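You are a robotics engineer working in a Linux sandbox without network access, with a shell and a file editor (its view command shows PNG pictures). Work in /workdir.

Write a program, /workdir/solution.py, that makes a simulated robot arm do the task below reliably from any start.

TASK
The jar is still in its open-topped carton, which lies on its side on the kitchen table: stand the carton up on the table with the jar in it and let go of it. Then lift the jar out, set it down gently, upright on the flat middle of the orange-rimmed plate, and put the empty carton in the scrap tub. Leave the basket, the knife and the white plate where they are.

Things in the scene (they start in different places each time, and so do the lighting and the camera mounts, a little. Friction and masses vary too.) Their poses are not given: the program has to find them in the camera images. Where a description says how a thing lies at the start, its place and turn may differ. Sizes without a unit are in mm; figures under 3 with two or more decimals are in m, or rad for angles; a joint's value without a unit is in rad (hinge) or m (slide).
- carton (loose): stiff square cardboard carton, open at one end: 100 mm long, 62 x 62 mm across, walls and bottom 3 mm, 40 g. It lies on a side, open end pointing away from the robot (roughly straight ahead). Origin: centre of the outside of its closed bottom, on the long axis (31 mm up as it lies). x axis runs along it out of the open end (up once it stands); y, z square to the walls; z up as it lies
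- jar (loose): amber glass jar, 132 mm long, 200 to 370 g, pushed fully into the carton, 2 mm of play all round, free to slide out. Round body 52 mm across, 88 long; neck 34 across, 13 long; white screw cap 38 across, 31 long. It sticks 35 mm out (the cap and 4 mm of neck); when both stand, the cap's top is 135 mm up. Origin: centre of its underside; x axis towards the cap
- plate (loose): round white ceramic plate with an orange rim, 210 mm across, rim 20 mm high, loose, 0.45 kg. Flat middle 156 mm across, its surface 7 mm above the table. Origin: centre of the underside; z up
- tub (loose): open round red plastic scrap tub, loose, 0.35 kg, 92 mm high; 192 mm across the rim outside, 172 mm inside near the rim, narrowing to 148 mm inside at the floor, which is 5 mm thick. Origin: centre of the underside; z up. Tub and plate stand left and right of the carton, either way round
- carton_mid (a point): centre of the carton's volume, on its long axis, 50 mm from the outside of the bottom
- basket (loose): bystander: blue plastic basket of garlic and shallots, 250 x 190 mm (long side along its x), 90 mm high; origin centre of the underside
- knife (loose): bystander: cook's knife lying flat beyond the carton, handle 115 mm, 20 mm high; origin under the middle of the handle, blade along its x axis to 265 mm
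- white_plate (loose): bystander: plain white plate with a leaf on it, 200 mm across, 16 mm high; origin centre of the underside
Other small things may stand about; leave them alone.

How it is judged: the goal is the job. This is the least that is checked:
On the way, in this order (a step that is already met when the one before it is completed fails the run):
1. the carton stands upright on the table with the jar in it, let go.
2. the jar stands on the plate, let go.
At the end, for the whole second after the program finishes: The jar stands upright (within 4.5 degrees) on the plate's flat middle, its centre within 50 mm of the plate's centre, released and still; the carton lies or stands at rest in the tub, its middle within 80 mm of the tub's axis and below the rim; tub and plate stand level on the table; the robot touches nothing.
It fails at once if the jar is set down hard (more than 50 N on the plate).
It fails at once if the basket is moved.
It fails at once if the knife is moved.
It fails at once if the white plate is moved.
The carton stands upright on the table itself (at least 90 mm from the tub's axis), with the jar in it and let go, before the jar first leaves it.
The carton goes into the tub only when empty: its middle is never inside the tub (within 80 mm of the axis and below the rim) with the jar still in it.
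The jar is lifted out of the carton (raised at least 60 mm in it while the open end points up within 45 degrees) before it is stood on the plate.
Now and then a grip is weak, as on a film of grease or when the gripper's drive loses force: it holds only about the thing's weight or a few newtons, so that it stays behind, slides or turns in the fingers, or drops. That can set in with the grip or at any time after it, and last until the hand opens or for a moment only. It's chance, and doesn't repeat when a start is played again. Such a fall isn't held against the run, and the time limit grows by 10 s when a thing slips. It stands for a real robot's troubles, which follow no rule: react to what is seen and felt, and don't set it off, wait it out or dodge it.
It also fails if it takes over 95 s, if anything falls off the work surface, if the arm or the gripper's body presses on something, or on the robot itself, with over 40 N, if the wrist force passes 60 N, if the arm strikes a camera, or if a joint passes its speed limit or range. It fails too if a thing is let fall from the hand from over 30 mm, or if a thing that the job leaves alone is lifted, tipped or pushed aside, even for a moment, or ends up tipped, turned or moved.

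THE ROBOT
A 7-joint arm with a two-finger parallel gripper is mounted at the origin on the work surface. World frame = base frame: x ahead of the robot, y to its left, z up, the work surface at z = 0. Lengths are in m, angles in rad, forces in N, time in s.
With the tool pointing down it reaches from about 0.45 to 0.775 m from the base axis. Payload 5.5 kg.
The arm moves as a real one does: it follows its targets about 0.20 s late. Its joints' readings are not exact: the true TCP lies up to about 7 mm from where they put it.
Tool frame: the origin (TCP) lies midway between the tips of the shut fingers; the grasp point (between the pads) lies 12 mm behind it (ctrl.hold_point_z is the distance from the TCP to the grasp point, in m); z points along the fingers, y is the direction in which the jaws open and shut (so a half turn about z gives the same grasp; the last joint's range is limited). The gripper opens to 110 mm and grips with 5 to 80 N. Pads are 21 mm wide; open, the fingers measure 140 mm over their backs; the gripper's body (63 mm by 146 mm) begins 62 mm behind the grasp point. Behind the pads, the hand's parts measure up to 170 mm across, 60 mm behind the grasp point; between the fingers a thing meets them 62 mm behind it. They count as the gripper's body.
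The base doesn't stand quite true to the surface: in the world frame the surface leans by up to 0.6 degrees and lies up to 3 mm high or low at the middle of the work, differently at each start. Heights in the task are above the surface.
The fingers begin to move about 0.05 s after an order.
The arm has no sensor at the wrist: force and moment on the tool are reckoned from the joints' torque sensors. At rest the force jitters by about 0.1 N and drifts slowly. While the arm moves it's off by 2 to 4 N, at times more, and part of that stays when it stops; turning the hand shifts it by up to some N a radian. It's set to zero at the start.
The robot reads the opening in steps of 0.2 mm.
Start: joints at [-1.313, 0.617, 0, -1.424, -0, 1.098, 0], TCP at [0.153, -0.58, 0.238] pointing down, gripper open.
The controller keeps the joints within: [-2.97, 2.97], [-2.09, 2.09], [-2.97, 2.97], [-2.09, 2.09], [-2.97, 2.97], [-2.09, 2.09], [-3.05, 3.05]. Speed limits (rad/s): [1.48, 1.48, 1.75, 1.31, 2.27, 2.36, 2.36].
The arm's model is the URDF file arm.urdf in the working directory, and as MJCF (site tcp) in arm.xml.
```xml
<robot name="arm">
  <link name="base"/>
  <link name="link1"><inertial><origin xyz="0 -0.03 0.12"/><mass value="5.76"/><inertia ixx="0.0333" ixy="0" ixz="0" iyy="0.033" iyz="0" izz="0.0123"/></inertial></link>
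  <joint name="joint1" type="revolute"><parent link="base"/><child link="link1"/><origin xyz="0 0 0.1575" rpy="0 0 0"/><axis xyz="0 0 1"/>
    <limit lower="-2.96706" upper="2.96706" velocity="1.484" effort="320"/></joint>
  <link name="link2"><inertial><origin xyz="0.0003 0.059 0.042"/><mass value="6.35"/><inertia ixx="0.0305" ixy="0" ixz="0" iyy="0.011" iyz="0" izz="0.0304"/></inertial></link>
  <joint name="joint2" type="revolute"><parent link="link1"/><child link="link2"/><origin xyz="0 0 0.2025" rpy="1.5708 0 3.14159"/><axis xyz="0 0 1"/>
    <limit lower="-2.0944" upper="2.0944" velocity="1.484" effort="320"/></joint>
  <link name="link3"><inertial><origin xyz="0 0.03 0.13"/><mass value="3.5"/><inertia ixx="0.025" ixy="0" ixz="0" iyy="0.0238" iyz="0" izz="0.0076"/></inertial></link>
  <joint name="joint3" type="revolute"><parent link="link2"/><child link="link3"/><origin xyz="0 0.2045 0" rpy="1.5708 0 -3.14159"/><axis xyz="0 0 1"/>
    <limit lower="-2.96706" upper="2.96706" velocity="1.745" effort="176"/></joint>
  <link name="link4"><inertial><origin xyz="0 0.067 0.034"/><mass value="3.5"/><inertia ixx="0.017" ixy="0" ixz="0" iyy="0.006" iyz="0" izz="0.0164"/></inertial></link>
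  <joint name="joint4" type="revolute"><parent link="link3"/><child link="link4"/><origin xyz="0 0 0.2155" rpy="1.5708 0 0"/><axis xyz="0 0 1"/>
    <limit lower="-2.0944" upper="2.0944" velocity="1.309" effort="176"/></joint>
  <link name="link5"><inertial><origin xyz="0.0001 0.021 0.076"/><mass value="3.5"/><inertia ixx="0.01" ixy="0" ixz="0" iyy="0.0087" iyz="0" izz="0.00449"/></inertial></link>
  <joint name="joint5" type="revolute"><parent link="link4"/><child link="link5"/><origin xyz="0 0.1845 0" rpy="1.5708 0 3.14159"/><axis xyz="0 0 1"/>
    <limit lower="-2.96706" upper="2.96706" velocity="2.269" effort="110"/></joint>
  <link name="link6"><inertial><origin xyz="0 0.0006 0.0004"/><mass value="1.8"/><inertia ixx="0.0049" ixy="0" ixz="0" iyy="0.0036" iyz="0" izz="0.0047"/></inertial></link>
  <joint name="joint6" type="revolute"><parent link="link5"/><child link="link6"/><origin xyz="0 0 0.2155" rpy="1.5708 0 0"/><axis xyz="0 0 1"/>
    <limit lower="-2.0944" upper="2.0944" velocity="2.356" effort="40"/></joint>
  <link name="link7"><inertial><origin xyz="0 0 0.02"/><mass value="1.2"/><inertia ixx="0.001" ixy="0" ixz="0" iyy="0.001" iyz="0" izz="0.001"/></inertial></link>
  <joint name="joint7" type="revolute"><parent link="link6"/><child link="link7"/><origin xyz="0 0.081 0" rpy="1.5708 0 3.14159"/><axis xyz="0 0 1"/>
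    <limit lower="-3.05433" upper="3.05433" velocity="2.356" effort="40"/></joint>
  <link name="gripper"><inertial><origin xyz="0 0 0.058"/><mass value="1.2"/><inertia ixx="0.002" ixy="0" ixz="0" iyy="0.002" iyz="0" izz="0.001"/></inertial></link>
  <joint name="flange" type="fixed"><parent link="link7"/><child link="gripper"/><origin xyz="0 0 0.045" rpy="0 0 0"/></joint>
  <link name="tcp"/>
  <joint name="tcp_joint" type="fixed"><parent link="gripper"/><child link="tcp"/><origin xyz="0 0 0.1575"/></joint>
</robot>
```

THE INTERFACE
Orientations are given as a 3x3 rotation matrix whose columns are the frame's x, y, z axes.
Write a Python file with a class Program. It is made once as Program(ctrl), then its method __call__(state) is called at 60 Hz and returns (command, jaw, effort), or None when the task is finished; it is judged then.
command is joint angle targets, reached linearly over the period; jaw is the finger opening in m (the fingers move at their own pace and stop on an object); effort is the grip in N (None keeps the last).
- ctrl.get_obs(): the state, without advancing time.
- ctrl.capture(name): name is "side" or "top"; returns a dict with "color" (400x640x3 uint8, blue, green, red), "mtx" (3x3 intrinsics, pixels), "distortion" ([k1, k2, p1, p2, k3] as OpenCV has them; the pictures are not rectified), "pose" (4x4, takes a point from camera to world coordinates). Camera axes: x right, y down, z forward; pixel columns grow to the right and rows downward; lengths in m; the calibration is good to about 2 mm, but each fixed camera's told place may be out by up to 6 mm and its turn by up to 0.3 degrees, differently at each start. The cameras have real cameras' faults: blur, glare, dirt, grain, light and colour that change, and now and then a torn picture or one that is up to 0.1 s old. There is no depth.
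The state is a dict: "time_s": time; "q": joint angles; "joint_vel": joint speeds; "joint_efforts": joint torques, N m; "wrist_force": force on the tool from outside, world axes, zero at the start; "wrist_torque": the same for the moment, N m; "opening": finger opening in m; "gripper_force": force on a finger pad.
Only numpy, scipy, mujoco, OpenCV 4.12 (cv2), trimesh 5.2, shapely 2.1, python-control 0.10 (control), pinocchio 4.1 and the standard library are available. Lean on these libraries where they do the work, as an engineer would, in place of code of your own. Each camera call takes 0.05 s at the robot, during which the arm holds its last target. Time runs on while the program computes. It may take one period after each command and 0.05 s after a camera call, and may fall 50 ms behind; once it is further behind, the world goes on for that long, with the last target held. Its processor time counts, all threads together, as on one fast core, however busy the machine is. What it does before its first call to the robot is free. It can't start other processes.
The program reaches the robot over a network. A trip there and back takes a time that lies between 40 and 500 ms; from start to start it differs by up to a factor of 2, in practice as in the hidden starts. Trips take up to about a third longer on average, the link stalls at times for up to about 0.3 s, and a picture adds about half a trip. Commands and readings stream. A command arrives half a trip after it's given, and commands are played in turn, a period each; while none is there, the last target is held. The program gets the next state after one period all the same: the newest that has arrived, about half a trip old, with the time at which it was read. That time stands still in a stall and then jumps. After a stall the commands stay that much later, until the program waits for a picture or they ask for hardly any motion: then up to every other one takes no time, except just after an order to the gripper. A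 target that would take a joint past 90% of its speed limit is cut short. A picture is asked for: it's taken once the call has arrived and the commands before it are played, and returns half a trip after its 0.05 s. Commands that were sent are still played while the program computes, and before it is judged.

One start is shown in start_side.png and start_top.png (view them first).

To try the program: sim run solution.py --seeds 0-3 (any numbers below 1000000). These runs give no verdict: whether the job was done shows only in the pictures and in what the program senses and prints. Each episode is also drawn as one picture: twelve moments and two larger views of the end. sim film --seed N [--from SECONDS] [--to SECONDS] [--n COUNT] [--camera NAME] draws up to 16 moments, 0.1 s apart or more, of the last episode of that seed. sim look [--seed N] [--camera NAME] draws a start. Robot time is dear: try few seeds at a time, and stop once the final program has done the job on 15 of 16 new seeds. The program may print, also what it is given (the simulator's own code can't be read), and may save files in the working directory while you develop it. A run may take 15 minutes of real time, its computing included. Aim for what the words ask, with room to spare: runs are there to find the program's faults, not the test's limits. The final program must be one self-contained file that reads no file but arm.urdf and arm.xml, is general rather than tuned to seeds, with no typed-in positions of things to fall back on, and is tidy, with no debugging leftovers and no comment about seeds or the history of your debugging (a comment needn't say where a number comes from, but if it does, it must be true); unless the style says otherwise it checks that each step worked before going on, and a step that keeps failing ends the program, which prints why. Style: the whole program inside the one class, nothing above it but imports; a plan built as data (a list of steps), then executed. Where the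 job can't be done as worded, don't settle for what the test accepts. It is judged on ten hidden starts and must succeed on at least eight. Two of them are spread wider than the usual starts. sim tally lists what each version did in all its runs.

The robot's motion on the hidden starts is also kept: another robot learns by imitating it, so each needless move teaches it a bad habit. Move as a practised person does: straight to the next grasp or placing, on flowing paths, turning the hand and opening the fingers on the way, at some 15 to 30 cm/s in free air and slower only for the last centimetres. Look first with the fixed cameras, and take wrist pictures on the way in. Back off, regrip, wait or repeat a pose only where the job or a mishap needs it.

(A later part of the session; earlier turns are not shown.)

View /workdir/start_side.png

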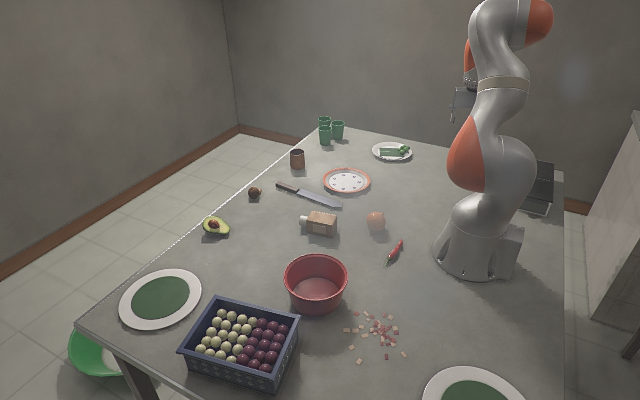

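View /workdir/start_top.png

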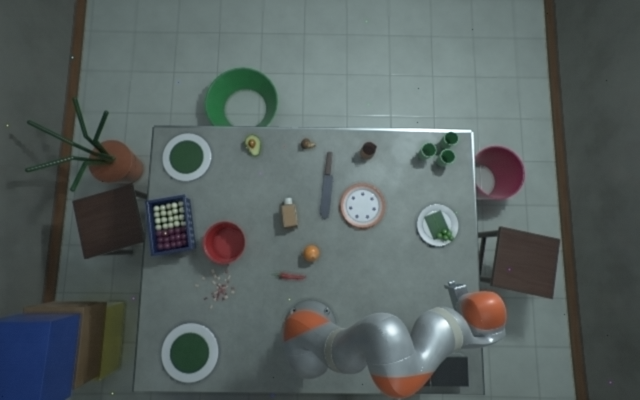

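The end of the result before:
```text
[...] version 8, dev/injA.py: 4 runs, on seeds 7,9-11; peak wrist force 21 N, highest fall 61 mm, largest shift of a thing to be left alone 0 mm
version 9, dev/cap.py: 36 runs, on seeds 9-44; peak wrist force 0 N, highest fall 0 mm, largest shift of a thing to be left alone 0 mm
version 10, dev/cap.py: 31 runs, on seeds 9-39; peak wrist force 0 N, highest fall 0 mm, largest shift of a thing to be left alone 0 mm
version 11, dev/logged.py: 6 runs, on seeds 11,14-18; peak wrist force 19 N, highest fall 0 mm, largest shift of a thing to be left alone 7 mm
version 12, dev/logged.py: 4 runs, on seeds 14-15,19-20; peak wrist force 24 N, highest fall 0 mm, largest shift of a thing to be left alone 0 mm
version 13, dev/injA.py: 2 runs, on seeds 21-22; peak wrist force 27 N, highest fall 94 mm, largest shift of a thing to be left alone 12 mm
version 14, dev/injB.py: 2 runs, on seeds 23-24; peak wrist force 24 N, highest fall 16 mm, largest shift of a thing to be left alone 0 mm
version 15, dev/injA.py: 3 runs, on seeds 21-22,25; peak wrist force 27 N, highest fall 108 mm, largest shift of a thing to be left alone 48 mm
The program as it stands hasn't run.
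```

```bash
cd /workdir && sed -n 274,660p solution.py
```

```bash
cd /workdir && sim tally --help 2>&1 | head -20; ls -lt data/run_*.pkl | head -30; cat > dev/noise.py <<'E'
import sys,pickle,glob,os,numpy as np
for f in sorted(glob.glob('data/run_*.pkl'),key=os.path.getmtime)[-int(sys.argv[1]):]:
    log,pics=pickle.load(open(f,'rb'))
    F=np.array([l[0]['wrist_force'][2] for l in log]);H=np.array([l[0]['gripper_force']>3 and l[2] in('carry_to','turn_upright') for l in log])
    e=[F[i-1:i+1].min()-np.median(F[i-35:i-7]) for i in range(50,len(F)-40) if H[i-50:i+40].all()]
    print(f,len(log),'%.1f'%max(e,default=0))
E
python dev/noise.py 17
```

```text
        yield from self._move(reach)
        yield from self._close(grip)

    def _carry_to(self, name, target):
        spot, floor = (self.plate, self.PLATE.floor) if target == "plate" else (self.tub, self.TUB.floor)
        spot = np.clip(np.hypot(*spot), *self.REACH) * self._unit(self._azimuth(spot))
        turn = self._azimuth(spot) - self._azimuth(self.pose)
        goal = np.r_[spot, self.table + floor + self.grip.height, self.pose[3] + turn, 0]
        landing = self._landing(goal, 0.035, 0.01)
        stops, speed = [self.pose, landing[0][0]], self.TRAVEL
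        if name == "jar":    # glass goes more gently, and low over the table once it is clear of the carton
            speed = self.GLASS_TRAVEL
            line = self._between(*stops, 30)
            stops[1:1] = [np.r_[pose[:2], stops[1][2], pose[3:]] for pose in line[:-4]
                          if np.linalg.norm(pose[:2] - self.pose[:2]) > 0.17
                          and np.linalg.norm(pose[:2] - self.tub) > 0.17][:1]
        route = [(pose, speed) for start, end in zip(stops, stops[1:])
                 for pose in self._route(start, end, self.grip.height + 0.015, self.WIDTH[name] * 0.7, name)]
        yield from self._move(route + landing[1:], touch_below=goal[2] + 0.03)
        self.place[name] = np.r_[spot, self.place[name][2] + turn, self.place[name][3]]
        self.packed = False

    def _close(self, grip):
        """Closes the fingers and checks, by width and force, that they hold what they should."""
        least, most = grip.width
        for _ in range(3):
            yield from self._wait(0.15)
            self.jaw, self.effort = 0.0, grip.effort
            firm = yield from self._wait(1.0, lambda: self.state["gripper_force"] > 0.8 * grip.effort
                                         and self.state["opening"] < most)
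            width = self.state["opening"]
            if firm and width > least:
                self.grip = grip
                return
            if width <= least:
                break
            yield from self._release()
            if width > most:    # a finger has caught something low as well, such as the plate's rim
                yield from self._move([(self.pose + [0, 0, 0.004, 0, 0], self.APPROACH)])
        raise self.Mishap(f"no firm grip, the fingers closed to {1000 * width:.0f} mm")

    def _release(self):
        width, self.grip = self.state["opening"], None
        self.jaw = min(width + 0.024, 0.11)
        if not (yield from self._wait(1.5, lambda: self.state["opening"] > width + 0.004)):
            raise self.Mishap("the fingers did not open")

    def _withdraw(self):
        yield from self._move([(np.r_[self.pose[:2], 0.2, self.pose[3:]], self.TRAVEL)])
        yield from self._wait(0.15)

    def _check_jar_on_plate(self):
        """Confirms the jar, and finds the carton afresh, as taking the jar out may have shifted it."""
        self._confirm(self._jar_in_place, "the jar is not seen standing on the plate")
        self.place["carton"] = self._find_carton()

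    def _check_carton_in_tub(self):
        self._confirm(lambda: self._overlap(self.shapes["carton"], self.place["carton"])[0] > self.LEAST_SCORE,
                      "the carton is not seen in the tub")
        if not self._jar_in_place():
            self._confirm(self._jar_in_place, "the jar is no longer seen on the plate")

    def _confirm(self, test, complaint):
        """Looks and tests; a second look tells a bad picture from a mishap."""
        for _ in range(2):
            self._look()
            if test():
                return
        raise self.Mishap(complaint)

    # ------------------------------------------------------------------ what is where

    def _shape(self, name):
        return self.shapes["packed carton" if name == "carton" and self.packed else name]

    def _stands(self, name):
        return self.place[name][3] > self.UP / 2

    def _within(self, name, centre, radius):
        return np.linalg.norm(self.place[name][:2] - centre) < radius

    def _jar_delivered(self):
        return not self.packed and self._stands("jar") and self._within("jar", self.plate, self.PLATE.allowed)

    def _support(self, point):
        """Height of the surface that a thing at this point rests on."""
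        on_plate = np.linalg.norm(point[:2] - self.plate) < self.PLATE.radius
        return self.table + (self.PLATE.floor if on_plate else 0)

    def _obstacles(self, *without):
        """Upright cylinders (centre, radius, top) round the tub, the carton and the jar."""
        found = [(self.tub, self.TUB.radius, self.TUB.rim)]
        for name in self.place.keys() - without:
            radius, top = ((self.WIDTH[name] * 0.7, self.LENGTH[name]) if self._stands(name)
                           else (self.LENGTH[name] * 0.6, self.WIDTH[name]))
            found.append((self.place[name][:2], radius, top + self._support(self.place[name])))
        return found

    def _clearance(self, name):
        """The map of distances to anything, `name` aside, that either camera does not take for bare table."""
        busy = self._distance(self.plate) < self.PLATE.radius
        for view in self.views:
            itself = self._mask(view, self._shape(name), self.place[name], 5)
            tones = cv2.GaussianBlur(self._on_table(view, view.tones * (1 - itself[..., None]), 0), (0, 0), 1)
            odd = np.abs(tones - self._local_median(tones, 2)) > (0.14, 0.08, 0.07)
            busy |= odd.any(-1) & (self._on_table(view, itself, 0) == 0)
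        free = cv2.medianBlur((~busy).astype(np.uint8), 3)
        return self.CELL * cv2.distanceTransform(free, cv2.DIST_L2, 5)

    def _free_spot(self, name, point):
        """A bare patch of table near `point`, far enough out for the hand to lean away from the base."""
        lack = np.maximum(0.065 - self._clearance(name), 0)
        radius = self._distance(np.zeros(2))
        spots = self.grid[(radius > 0.658) & (radius < 0.71)]
        cost = np.linalg.norm(spots - point, axis=1)
        for share, weight in ((1, 8), (0.75, 1), (0.5, 1)):
            cells = np.round((point + share * (spots - point) - self.grid[0, 0]) / self.CELL).astype(int)
            cost += weight * lack[tuple(np.clip(cells, 0, np.array(lack.shape) - 1).T)]
        for centre, size, _ in self._obstacles(*(self.place if self.packed else [name])):
            for share in (1, 0.85):    # room for the hand, which ends up on the base's side of the spot
                cost += 8 * np.maximum(size + 0.11 - np.linalg.norm(share * spots - centre, axis=1), 0)
        return spots[np.argmin(cost)]

    # ------------------------------------------------------------------ finding things

    def _find_at_start(self):
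        self._look()
        self._find_dishes()
        for view in self.views:    # the tub may hide part of the carton
            view.tub = self._mask(view, self.shapes["tub"], np.r_[self.tub, 0, self.UP], 5) > 0
            view.tub &= cv2.dilate(view.evidence[..., self.RED], np.ones((3, 3), np.uint8)) > 0.3
            view.evidence[view.tub] = 0
        left, right = sorted((self.tub[1], self.plate[1]), reverse=True)
        between = (self.grid[..., 1] < left) & (self.grid[..., 1] > right) & (self._distance(self.plate) > 0.11)
        rough, _ = self._locate("carton", between & (np.abs(self._distance(np.zeros(2)) - 0.58) < 0.18), (0,))

        # Each camera is off in its own way: fit the carton in each, and meet where the sight lines do.
        box = self.shapes["carton"]
        fits = [(view, self._fit(box, rough, (0, 1, 2), [view])[0]) for view in self.views]
        fits = [(view, fit) for view, fit in fits if self._agreement(box, fit, [view]) > 0.55]
        if not fits or np.linalg.norm(fits[0][1][:2] - fits[-1][1][:2]) > 0.04:
            raise self.Mishap("the carton is not clearly seen")
        rays = [np.r_[rough[:2], 0] - view.pose[:3, 3] for view, _ in fits]
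        weights = [np.eye(2) - np.outer(ray[:2], ray[:2]) / (ray @ ray) for ray in rays]
        point = np.linalg.solve(sum(weights), sum(weight @ fit[:2] for weight, (_, fit) in zip(weights, fits)))
        for view, fit in fits:
            self.shift[view.name][:2] = point - fit[:2]
            view.pose[:2, 3] += point - fit[:2]
        yaw = self._fit(box, np.r_[point, rough[2:]], (2,))[0][2]
        if self._unit(yaw) @ point < 0:    # the open end points away from the robot
            yaw += np.pi
        self.place = dict.fromkeys(("carton", "jar"), np.r_[point, yaw, 0])

        for view in self.views:
            bare = self._mask(view, self.shapes["packed carton"], self.place["carton"], 7)[..., None] == 0
            self.background[view.name] = SimpleNamespace(tones=view.tones * bare, evidence=view.evidence * bare,
                                                         tub=view.tub)

    def _find_dishes(self):
        """Finds the tub by its red outline and the plate by its orange ring."""
        in_reach = np.abs(self._distance(np.zeros(2)) - 0.6) < 0.25
        point, _ = self._peak(self._likely(self.RED, 0.07, 0.17), in_reach)
        tub, score = self._fit(self.shapes["tub"], np.r_[point, 0, self.UP], (0, 1))
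        self.tub = tub[:2]
        self.plate, match = self._peak(self._ring_match(), in_reach & (self._distance(tub) > 0.18))
        if score < 0.01 or match < 0.7:
            raise self.Mishap("the tub or the plate is not seen")

    def _ring_match(self):
        """The map of how like the plate's rim the pictures are, summed over the cameras."""
        cells = int(0.125 / self.CELL)
        radius = self.CELL * np.hypot(*np.mgrid[-cells:cells + 1, -cells:cells + 1])
        ring = np.exp(-((radius - 0.097) / 0.011) ** 2).astype(np.float32)
        total = 0
        for view in self.views:
            orange = np.clip(view.tones[..., 1], 0, 0.2) * view.evidence[..., self.SEEN]
            orange[self._mask(view, self.shapes["tub"], np.r_[self.tub, 0, self.UP], 5) > 0] = 0
            padded = np.pad(self._on_table(view, orange, self.PLATE.rim), cells)
            padded[::4, ::4] += 0.02    # keeps the normalised match small where there is nothing
            total += cv2.matchTemplate(padded, ring, cv2.TM_CCOEFF_NORMED)
        return total

    def _find_again(self):
        """Finds carton and jar wherever they have got to, once two looks in a row agree."""
        before = None
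        for _ in range(8):
            self._look()
            plate, match = self._peak(self._ring_match(), self._distance(self.plate) < 0.05)
            if match > 1:    # a falling jar may have nudged it
                self.plate = plate
            carton = self._find_carton()
            jar, packed = self._find_jar(carton)
            now = np.r_[carton[:2], jar[:2]]
            if before is not None and np.abs(now - before).max() < 0.006:
                if packed:
                    carton = np.r_[carton[:2], jar[2:]]    # the cap tells which end is open
                self.place, self.packed = {"carton": carton, "jar": jar}, packed
                self.carton_stood |= packed and self._stands("carton")
                return
            before = now
        raise self.Mishap("the things do not come to rest")

    def _find_carton(self):
        """A standing carton keeps the place known by feel, unless another fits the pictures clearly better."""
        (seen, score), felt = self._locate("carton"), self.place["carton"]
        if score < self.LEAST_SCORE:
            raise self.Mishap("the carton is not seen")
        unmoved = self._stands("carton") and self._score(self._shape("carton"), felt) > score - self.LEAST_SCORE
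        return felt if unmoved else seen

    def _find_jar(self, carton):
        """The jar's place, and whether it is in the carton (lying, it may have slid out some way)."""
        if self._jar_delivered() and self._jar_in_place():
            return self.place["jar"], False
        cap, top = self.shapes["packed carton"][1:], self.views[:1]
        if carton[3] == self.UP:
            inside, _ = self._fit(cap, carton, (0, 1), top)
            if np.linalg.norm(inside[:2] - carton[:2]) > 0.025:
                inside = carton
        else:
            inside = max((np.r_[carton[:2] + slide * self._unit(yaw), yaw, 0]
                          for yaw in (carton[2], carton[2] + np.pi) for slide in np.arange(0, 0.065, 0.005)),
                         key=lambda place: self._score(cap, place))
        cap_shows = self._agreement(cap, inside, top)
        for view in self.views:
            view.evidence[self._mask(view, self.shapes["carton"], carton, 3) > 0] = 0
        loose, score = self._locate("jar")
        if loose[3] == 0 and self._overlap(self.shapes["jar"][:1], loose, top)[0] < 2e-3:
            loose, score = self._locate("jar", pitches=(self.UP,))    # lying, it would show well from above
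        if score > self.LEAST_SCORE and cap_shows < 0.6:
            return loose, False
        if cap_shows > 0.2:
            return inside, True
        raise self.Mishap("the jar is not seen")

    def _jar_in_place(self):
        nearby = (self.place["jar"] + [dx, dy, 0, 0] for dx, dy in product((-0.012, 0, 0.012), repeat=2))
        return max(self._agreement(self.shapes["jar"][:1], place) for place in nearby) > 0.33

    def _locate(self, name, allowed=True, pitches=(0, UP)):
        """Searches the table for the (place, score), lying or standing, that best explains the pictures."""
        likely = self._likely(self.shapes[name][0][0], 0.04, 0.06)
        first, _ = self._peak(likely, allowed)
        second, _ = self._peak(likely, allowed & (self._distance(first) > 0.06))
        fits = []
        for pitch in pitches:
            shape = self._shape(name) if pitch else self.shapes[name]    # lying, the open end is not known yet
            yaws = (0, 0.5, 1) if pitch else np.arange(0, np.pi, np.pi / 8)
            start = max((np.r_[point, yaw, pitch] for point in (first, second) for yaw in yaws),
                        key=lambda place: self._score(shape, place))
            fits.append(self._fit(shape, start, (0, 1, 2)))
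        if name == "jar" and pitches[0] == 0:    # try the cap at the body's other end
            place = fits[0][0]
            fits.append(self._fit(shape, place + np.r_[-0.008 * self._unit(place[2]), np.pi, 0], (0, 1, 2)))
        return max(fits, key=lambda fit: fit[1])

    def _fit(self, shape, start, free, views=None):
        """Adjusts the `free` entries of a place until the shape's outline fits; returns (place, score)."""
        steps = np.diag([0.01, 0.01, 0.2, 0.2])[list(free)]
        simplex = np.r_[np.zeros((1, len(free))), np.eye(len(free))]
        result = minimize(lambda x: -self._score(shape, start + x @ steps, views), simplex[0], method="Nelder-Mead",
                          options={"initial_simplex": simplex, "xatol": 0.05, "fatol": np.inf, "maxfev": 70})
        return start + result.x @ steps, -result.fun

    def _score(self, shape, place, views=None):
        """The evidence inside the outline, less a charge for its area.

        A camera that sees nothing there counts for little, as a smudge or glare may be blinding it.
        """
        scores = [self._overlap(shape, place, [view]) @ (1, -0.25) for view in views or self.views]
        return sum(max(score, 0.2 * score) for score in scores)

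    def _agreement(self, shape, place, views=None):
        """The share of the outline in sight that has the right colour; a half if it is hidden."""
        evidence, area = self._overlap(shape, place, views)
        return (evidence + 0.5e-4) / (area + 1e-4)

    def _overlap(self, shape, place, views=None):
        """Evidence summed over the outline, and the area of it in sight, both in square metres."""
        total = np.zeros(2)
        for view, (channel, points) in product(views or self.views, self._posed(shape, place)):
            hull = cv2.convexHull(self._project(view, points))[:, 0]
            low, high = np.maximum(hull.min(0) - 1, 0).astype(int), np.maximum(hull.max(0) + 2, 0).astype(int)
            patch = view.evidence[low[1]:high[1], low[0]:high[0]]
            if patch.size:
                fine = np.zeros((4 * patch.shape[0], 4 * patch.shape[1]), np.uint8)
                cv2.fillConvexPoly(fine, (((hull - low) * 4 + 1.5) * 16).astype(np.int32), 255, shift=4)
                cover = cv2.resize(fine, patch.shape[1::-1], interpolation=cv2.INTER_AREA).ravel()
                pixel = (points[0] - view.pose[:3, 3]) @ view.pose[:3, 2] / view.mtx[0, 0]
                total += (cover @ patch.reshape(len(cover), -1))[[channel, self.SEEN]] * pixel ** 2 / 255
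        return total

    def _posed(self, shape, place):
        """The shape's parts in the world, its lowest point on the table."""
        x, y, yaw, pitch = place
        rotation = self._rotation(yaw, pitch)
        return [(channel, (points - (self.MIDDLE, 0, 0)) @ rotation.T
                 + (x, y, self.MIDDLE * np.sin(pitch) + half * abs(np.cos(pitch)))) for channel, points, half in shape]

    @staticmethod
    def _cylinder(start, end, *radii):
        """Points round a cylinder along x or, given two radii, round a cone."""
        angles = np.arange(16) * np.pi / 8
        return np.array([(x, radius * np.cos(a), radius * np.sin(a))
                         for x, radius in ((start, radii[0]), (end, radii[-1])) for a in angles])

    # ------------------------------------------------------------------ pictures

    def _look(self, *names):
        pictures = {name: self.ctrl.capture(name) for name in names or ("top", "side")}
        self.views = [self._view(name, picture) for name, picture in pictures.items()]

    def _view(self, name, picture):
        """Turns a picture into evidence, from 0 to 1 per pixel, for each of the colours looked for."""
        view = SimpleNamespace(name=name, mtx=np.asarray(picture["mtx"]), pose=np.array(picture["pose"], float),
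                               distortion=np.ravel(picture["distortion"]))
        view.pose[:3, 3] += self.shift[name]

        # Log colour ratios, taken relative to the table round about, hardly change with the lighting.
        smooth = cv2.GaussianBlur(picture["color"].astype(np.float32), (0, 0), 0.7)
        blue, green, red = cv2.split(cv2.log(smooth + 8))
        tones = cv2.merge([green, red - green, green - blue])
        tones -= np.median(self._on_table(view, tones, 0, step=6), (0, 1))
        plain = np.where(np.abs(tones[..., 1:]).max(-1, keepdims=True) < 0.2, tones, 0)
        view.tones = tones - self._local_median(plain, 4)
        light, red, yellow = cv2.split(view.tones)

        def ramp(value, zero, one):
            return np.clip((value - zero) / (one - zero), 0, 1)

        def restored(tone, usual, least, size):
            """Gain that brings the strongest tone nearby back to its usual level, where glare has paled it."""
            strongest = cv2.dilate(cv2.blur(tone, (5, 5)), np.ones((size, size), np.uint8))
            return usual / np.clip(strongest, min(least, usual), usual)

        grain = 1.5 * np.median(np.abs(self._on_table(view, yellow, 0, step=6)))
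        gain = restored(yellow, 0.2, max(0.05, 7 * grain), 25)
        card = (ramp(gain * yellow, 0.03, 0.17) * ramp(yellow, 0.45, 0.35)
                * ramp(gain * red, -0.1, -0.03) * ramp(gain * (red - yellow), 0.2, 0.08))
        tub = ramp(restored(red, 0.7, 0.15, 41) * (red - 2 * np.abs(yellow)), 0.15, 0.45)
        cap = ramp(light - self._local_median(light, 2), 0, 0.22) * ramp(np.abs(red) + np.abs(yellow), 0.35, 0.2)
        glass = np.zeros_like(card)
        if name in self.background:    # what was there at the start is neither carton nor jar
            before = self.background[name]
            lighter, redder, yellower = cv2.split(view.tones - before.tones)
            card *= 1 - 0.8 * before.evidence[..., self.CARD]
            cap *= 1 - 0.8 * before.evidence[..., self.CAP]
            glass = ramp(lighter, -0.03, -0.25) * (0.25 + 0.75 * ramp(redder + yellower, 0.04, 0.16))
            # The tub's red bleeds into whatever is in it, so there only the change in colour counts.
            card = np.where(before.tub, ramp(yellower, 0.03, 0.1) * ramp(redder, -0.05, -0.2), card)
            glass[before.tub] = 0
        in_sight = (~self._arm_mask(view)).astype(np.float32)
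        view.evidence = cv2.merge([part * in_sight for part in (card, glass, cap, tub)] + [in_sight])
        return view

    @staticmethod
    def _local_median(image, step):
        """Median over a window 13 steps wide, of values from -0.5 to 0.5."""
        small = cv2.resize(image, None, fx=1 / step, fy=1 / step, interpolation=cv2.INTER_AREA)
        median = cv2.medianBlur(np.clip(small * 250 + 128.5, 0, 255).astype(np.uint8), 13)
        return cv2.resize((median.astype(np.float32) - 128) / 250, image.shape[1::-1])

    def _arm_mask(self, view):
        """The pixels that the arm and the gripper's body hide."""
        mask = np.zeros(view.tones.shape[:2], np.uint8)
        point, rotation = self._forward(self.q)
        joints = [self.data.body(link).xpos.copy() for link in ("link2", "link4", "link6", "gripper")]
        radii = (0.11, 0.1, 0.085, 0.05)
        for centre, radius in zip(*(np.concatenate([np.linspace(a, b, 6) for a, b in zip(row, row[1:])])
                                    for row in (joints, radii))):
            depth = (centre - view.pose[:3, 3]) @ view.pose[:3, 2]
            cv2.circle(mask, self._project(view, centre).astype(int), int(radius * view.mtx[0, 0] / depth), 1, -1)
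        body = point + np.array(list(product((-0.032, 0.032), (-0.075, 0.075), (-0.06, -0.145)))) @ rotation.T
        cv2.fillConvexPoly(mask, cv2.convexHull(self._project(view, body).astype(np.int32)), 1)
        return mask > 0

    def _mask(self, view, shape, place, margin):
        """The pixels that a thing covers, grown by a kernel `margin` pixels wide."""
        mask = np.zeros(view.tones.shape[:2], np.uint8)
        for _, points in self._posed(shape, place):
            cv2.fillConvexPoly(mask, cv2.convexHull(np.round(self._project(view, points)).astype(np.int32)), 1)
        return cv2.dilate(mask, np.ones((margin, margin), np.uint8))

    @staticmethod
    def _project(view, points):
        local = (points - view.pose[:3, 3]) @ view.pose[:3, :3]
        flat = local[..., :2] / local[..., 2:]
```

```text
usage: sim tally [-h] [program]

positional arguments:
  program

options:
  -h, --help  show this help message and exit
-rw-r--r-- 1 agent agent 16284315 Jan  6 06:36 data/run_17292420553.pkl
-rw-r--r-- 1 agent agent 17761398 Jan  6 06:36 data/run_17292415954.pkl
-rw-r--r-- 1 agent agent 15215111 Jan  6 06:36 data/run_17292416804.pkl
-rw-r--r-- 1 agent agent 12285147 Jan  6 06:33 data/run_17164028008.pkl
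-rw-r--r-- 1 agent agent 12302472 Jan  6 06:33 data/run_17164067529.pkl
-rw-r--r-- 1 agent agent 23266234 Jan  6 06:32 data/run_17029669679.pkl
-rw-r--r-- 1 agent agent 16937635 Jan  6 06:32 data/run_17029570200.pkl
-rw-r--r-- 1 agent agent  9177868 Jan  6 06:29 data/run_16935429914.pkl
-rw-r--r-- 1 agent agent  6089606 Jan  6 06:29 data/run_16935405260.pkl
-rw-r--r-- 1 agent agent  6061273 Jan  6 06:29 data/run_16935434945.pkl
-rw-r--r-- 1 agent agent  6085193 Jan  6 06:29 data/run_16935402798.pkl
-rw-r--r-- 1 agent agent  6105116 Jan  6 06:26 data/run_16726521013.pkl
-rw-r--r-- 1 agent agent  6100342 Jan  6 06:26 data/run_16719582619.pkl
-rw-r--r-- 1 agent agent 10677430 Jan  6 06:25 data/run_16663174947.pkl
-rw-r--r-- 1 agent agent  9354241 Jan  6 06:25 data/run_16663206476.pkl
-rw-r--r-- 1 agent agent  6060478 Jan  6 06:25 data/run_16663601959.pkl
-rw-r--r-- 1 agent agent  6063411 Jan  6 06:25 data/run_16663195195.pkl
-rw-r--r-- 1 agent agent 22959480 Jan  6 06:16 data/run_16017896396.pkl
-rw-r--r-- 1 agent agent 15321209 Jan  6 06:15 data/run_16017905647.pkl
-rw-r--r-- 1 agent agent 12322455 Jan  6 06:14 data/run_16018150815.pkl
-rw-r--r-- 1 agent agent  7755770 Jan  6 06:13 data/run_16018251248.pkl
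-rw-r--r-- 1 agent agent 18537009 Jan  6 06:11 data/run_15816873361.pkl
-rw-r--r-- 1 agent agent 24650725 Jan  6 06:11 data/run_15816756923.pkl
-rw-r--r-- 1 agent agent  9351057 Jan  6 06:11 data/run_15816779450.pkl
-rw-r--r-- 1 agent agent  8106328 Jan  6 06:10 data/run_15816629809.pkl
-rw-r--r-- 1 agent agent 15968606 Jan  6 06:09 data/run_15651165035.pkl
-rw-r--r-- 1 agent agent  9621900 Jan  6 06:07 data/run_15650898789.pkl
-rw-r--r-- 1 agent agent 11149358 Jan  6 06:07 data/run_15650962630.pkl
-rw-r--r-- 1 agent agent 13994772 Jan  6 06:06 data/run_15499731906.pkl
-rw-r--r-- 1 agent agent  6012927 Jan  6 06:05 data/run_15499828090.pkl
data/run_16663195195.pkl 1279 2.5
data/run_16663601959.pkl 1274 3.2
data/run_16663206476.pkl 1685 3.3
data/run_16663174947.pkl 1285 3.6
data/run_16719582619.pkl 1349 2.6
data/run_16726521013.pkl 1358 4.0
data/run_16935402798.pkl 1320 3.0
data/run_16935434945.pkl 1276 2.4
data/run_16935405260.pkl 1329 3.1
data/run_16935429914.pkl 1356 3.0
data/run_17029570200.pkl 2928 3.7
data/run_17029669679.pkl 3265 2.7
data/run_17164067529.pkl 1450 2.6
data/run_17164028008.pkl 1417 2.3
data/run_17292416804.pkl 2582 2.9
data/run_17292415954.pkl 3031 2.0
data/run_17292420553.pkl 3143 4.0
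```

```bash
cd /workdir && sim run solution.py --seeds 100-103; sim tally | tail -2
```

```text
seed 100: ran (22.59 s, 0.14 s of it while the program computed)
  peaks (forces smoothed over 0.04 s; joint_speed as a share of its limit): {'wrist_N': 22.95, 'joint_speed': 0.69}
  printed:
    Done: the jar stands on the plate and the carton is in the tub.
seed 101: ran (24.61 s, 0.16 s of it while the program computed)
  peaks (forces smoothed over 0.04 s; joint_speed as a share of its limit): {'wrist_N': 21.97, 'joint_speed': 0.69}
  printed:
    Done: the jar stands on the plate and the carton is in the tub.
seed 102: ran (25.54 s, 0.57 s of it while the program computed)
  peaks (forces smoothed over 0.04 s; joint_speed as a share of its limit): {'wrist_N': 24.44, 'joint_speed': 0.69}
  printed:
    16.2 s, put the jar on the plate: the jar is not seen standing on the plate
    19.4 s, find the things: the jar is not seen
    20.8 s, find the things: the jar is not seen
    22.3 s, find the things: the jar is not seen
    23.8 s, find the things: the jar is not seen
    Stopping: could not find the things in 4 tries.
seed 103: ran (25.17 s, 0.13 s of it while the program computed)
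  peaks (forces smoothed over 0.04 s; joint_speed as a share of its limit): {'wrist_N': 24.48, 'joint_speed': 0.68}
  printed:
    Done: the jar stands on the plate and the carton is in the tub.
seed 100 drawn, picture: /workdir/pics/film_116_100.png
seed 101 drawn, picture: /workdir/pics/film_116_101.png
seed 102 drawn, picture: /workdir/pics/film_116_102.png
seed 103 drawn, picture: /workdir/pics/film_116_103.png
4 run
version 15, dev/injA.py: 3 runs, on seeds 21-22,25; peak wrist force 27 N, highest fall 108 mm, largest shift of a thing to be left alone 48 mm
version 16, solution.py as it stands: 4 runs, on seeds 100-103; peak wrist force 24 N, highest fall 0 mm, largest shift of a thing to be left alone 37 mm
```

View /workdir/pics/film_116_102.png

View /workdir/pics/film_116_100.png

View /workdir/pics/film_116_101.png

View /workdir/pics/film_116_103.png

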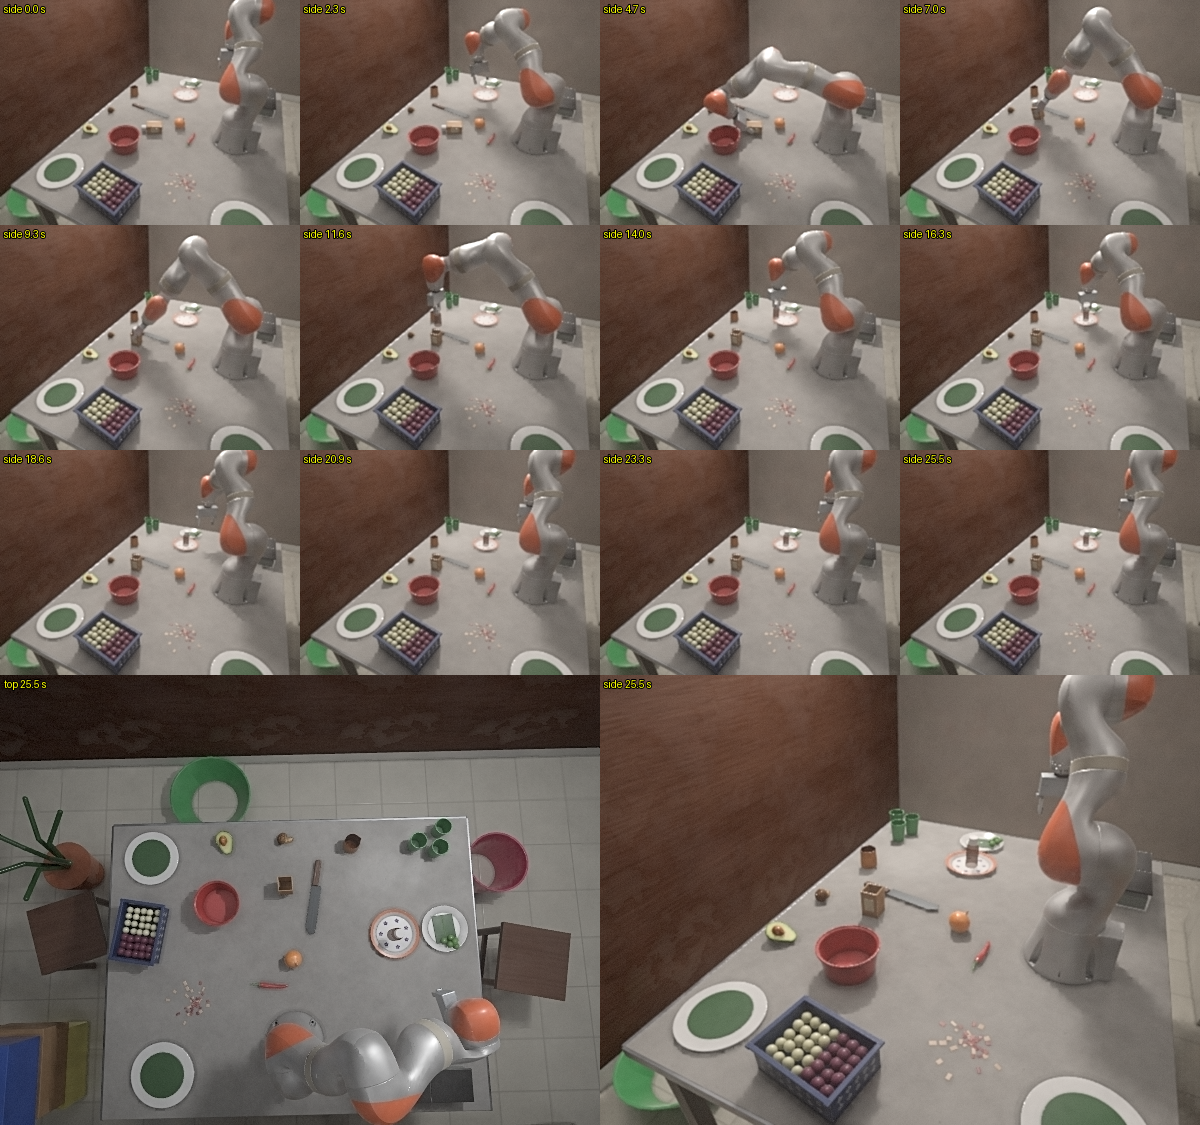

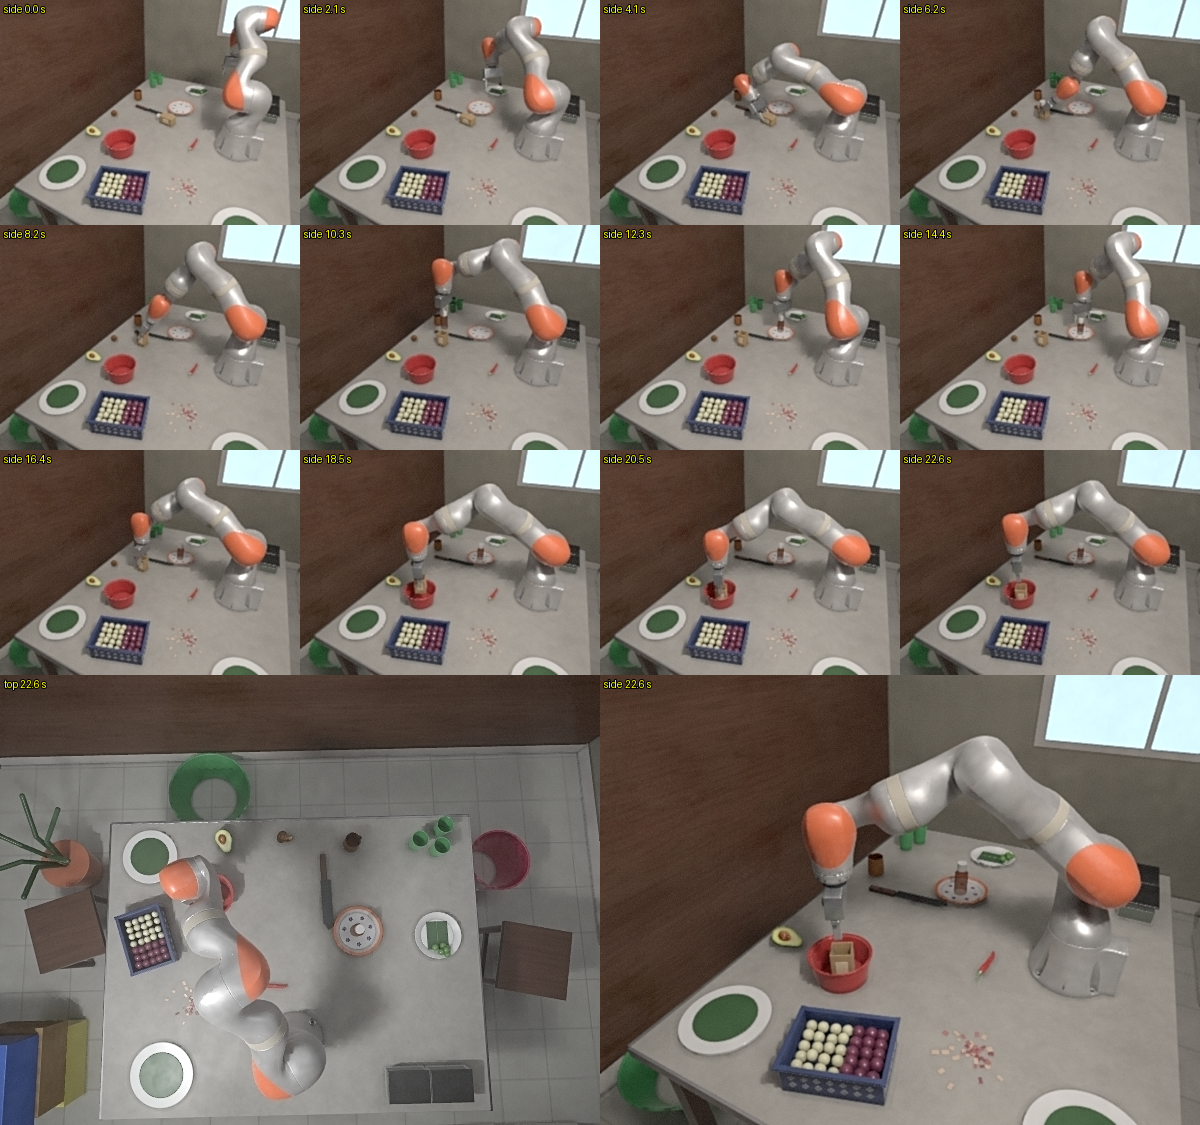

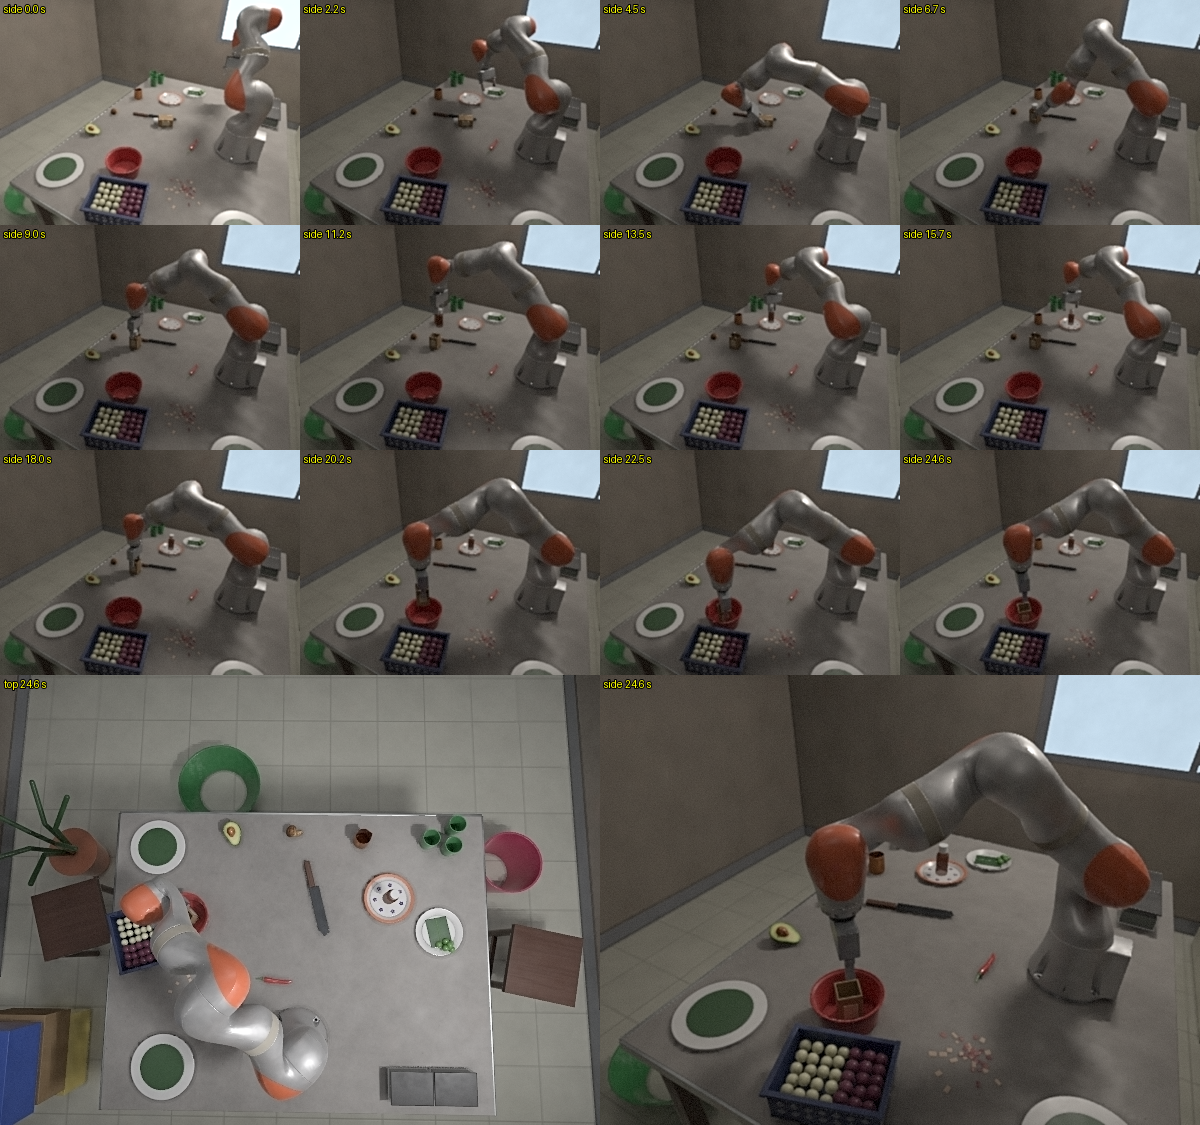

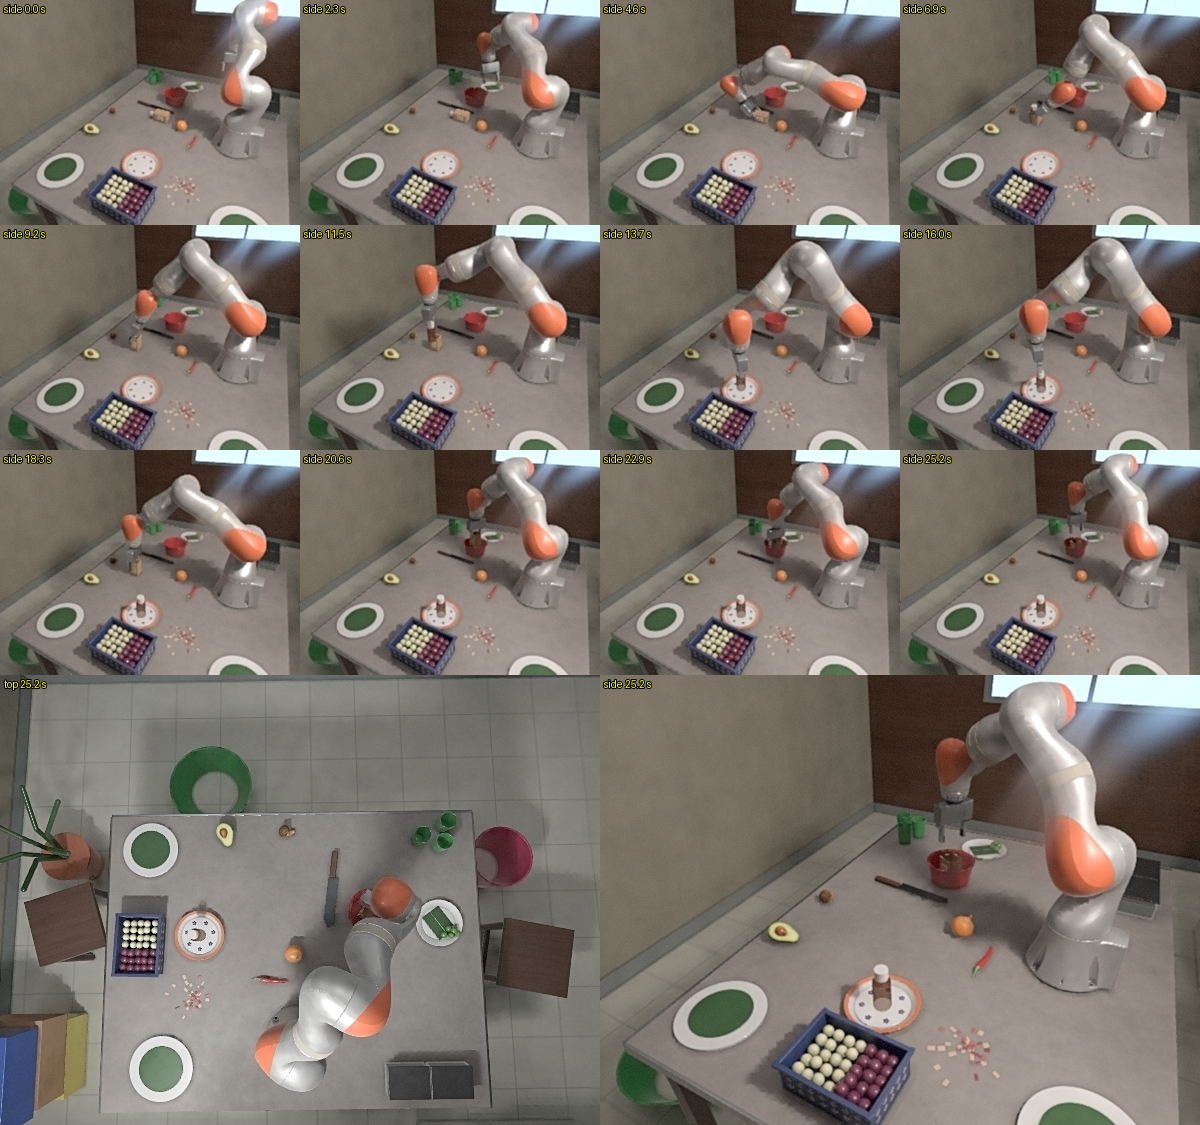

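```bash
cd /workdir && for s in 100 101 102 103; do sim film --seed $s --n 4 --camera top; done; sim film --help; cat dev/rows.py dev/replay.py
```

```text
picture: /workdir/pics/part_3_100.png
picture: /workdir/pics/part_4_101.png
picture: /workdir/pics/part_5_102.png
picture: /workdir/pics/part_6_103.png
usage: sim film [-h] [--seed SEED] [--from START] [--to STOP] [--n N]
                [--camera CAMERA]

options:
  -h, --help       show this help message and exit
  --seed SEED
  --from START
  --to STOP
  --n N
  --camera CAMERA
import sys,pickle,glob,cv2,numpy as np
rows=[]
for a in sys.argv[1:]:
    id,k=a.split(':');log,pics=pickle.load(open(glob.glob('data/run_*%s.pkl'%id)[0],'rb'))
    for n,d,i,q in pics[int(k):][:2]:
        im=d['color'][110:310,170:445] if n=='top' else d['color'][120:350,200:516]
        im=cv2.resize(im,(550,400),interpolation=cv2.INTER_CUBIC); cv2.putText(im,'%s %s %.1f'%(id,n,log[i][0]['time_s']),(5,15),0,.5,(0,255,255)); rows.append(im)
while len(rows)%4: rows.append(rows[0]*0)
cv2.imwrite('/tmp/a.png',np.vstack([np.hstack(rows[i:i+4]) for i in range(0,len(rows),4)]))
from off import *
for f in sorted(glob.glob('data/run_*.pkl')):
    log,pics=pickle.load(open(f,'rb'))
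    if len(pics)<3 or (len(sys.argv)>1 and not any(a in f for a in sys.argv[1:])): continue
    o={n:d for n,d,_,_ in pics[:2]};p=mk(o);p.q=Q0;p._find_at_start();print(f[-12:-4],'plate',p.plate,'tub',p.tub)
    seen=set();k=2
    while k<len(pics):
        n,d,i,q=pics[k];pair=k+1<len(pics) and pics[k+1][0]=='side'
        o.update({n:d for n,d,_,_ in pics[k:k+1+pair]});k+=1+pair;p.q=q;tag=log[i][2];pose=p._hand_pose(q,np.arctan2(*p._forward(q)[0][1::-1]))
        if i in seen or not(tag or 0): continue
        seen.add(i);t=log[i][0]['time_s'];s='  %5.1f %-10s'%(t,tag[:10])
        if abs(pose[4])>.5:
            p._look('top');cap=p.shapes['packed carton'][1:];felt=pose[:2]+np.sign(pose[4])*.01*p._unit(pose[3]);a,_=p._fit(cap,np.r_[felt,0,p.UP],(0,1));print(s,'cap %.2f'%p._agreement(cap,a),(a[:2]-felt)*1e3);continue
        if not pair: continue
        p._look();p.place['jar']=np.r_[p.plate,0,p.UP];b=p.shapes['jar'][:1]
        s+=' onplate %.2f intub %3.0f'%(max(p._agreement(b,p.place['jar']+[x,y,0,0]) for x in (-.012,0,.012) for y in (-.012,0,.012)),1e4*p._overlap(p.shapes['carton'],np.r_[p.tub,0,p.UP])[0])
        c,sc=p._locate('carton');s+=' carton %s %3.0f'%(c.round(2),sc*1e4)
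        if pose[2]>.15 and np.linalg.norm(pose[:2]-p.tub)>.03:
            ag=p._agreement;last=[]
            p._agreement=lambda *a:(last.append(ag(*a)),last[-1])[1];lc=p._locate;p._locate=lambda *a,**k:(last.append(lc(*a,**k)),last[-1])[1]
            try: j=p._find_jar(c);s+=' jar %s %s'%(j[0].round(2),j[1])
            except p.Mishap: s+=' NOJAR'
            s+=' loose %.0f'%(last[-1][1]*1e4 if type(last[-1]) is tuple else -1);del p._agreement,p._locate
        print(s)
```

View /workdir/pics/part_3_100.png

View /workdir/pics/part_5_102.png

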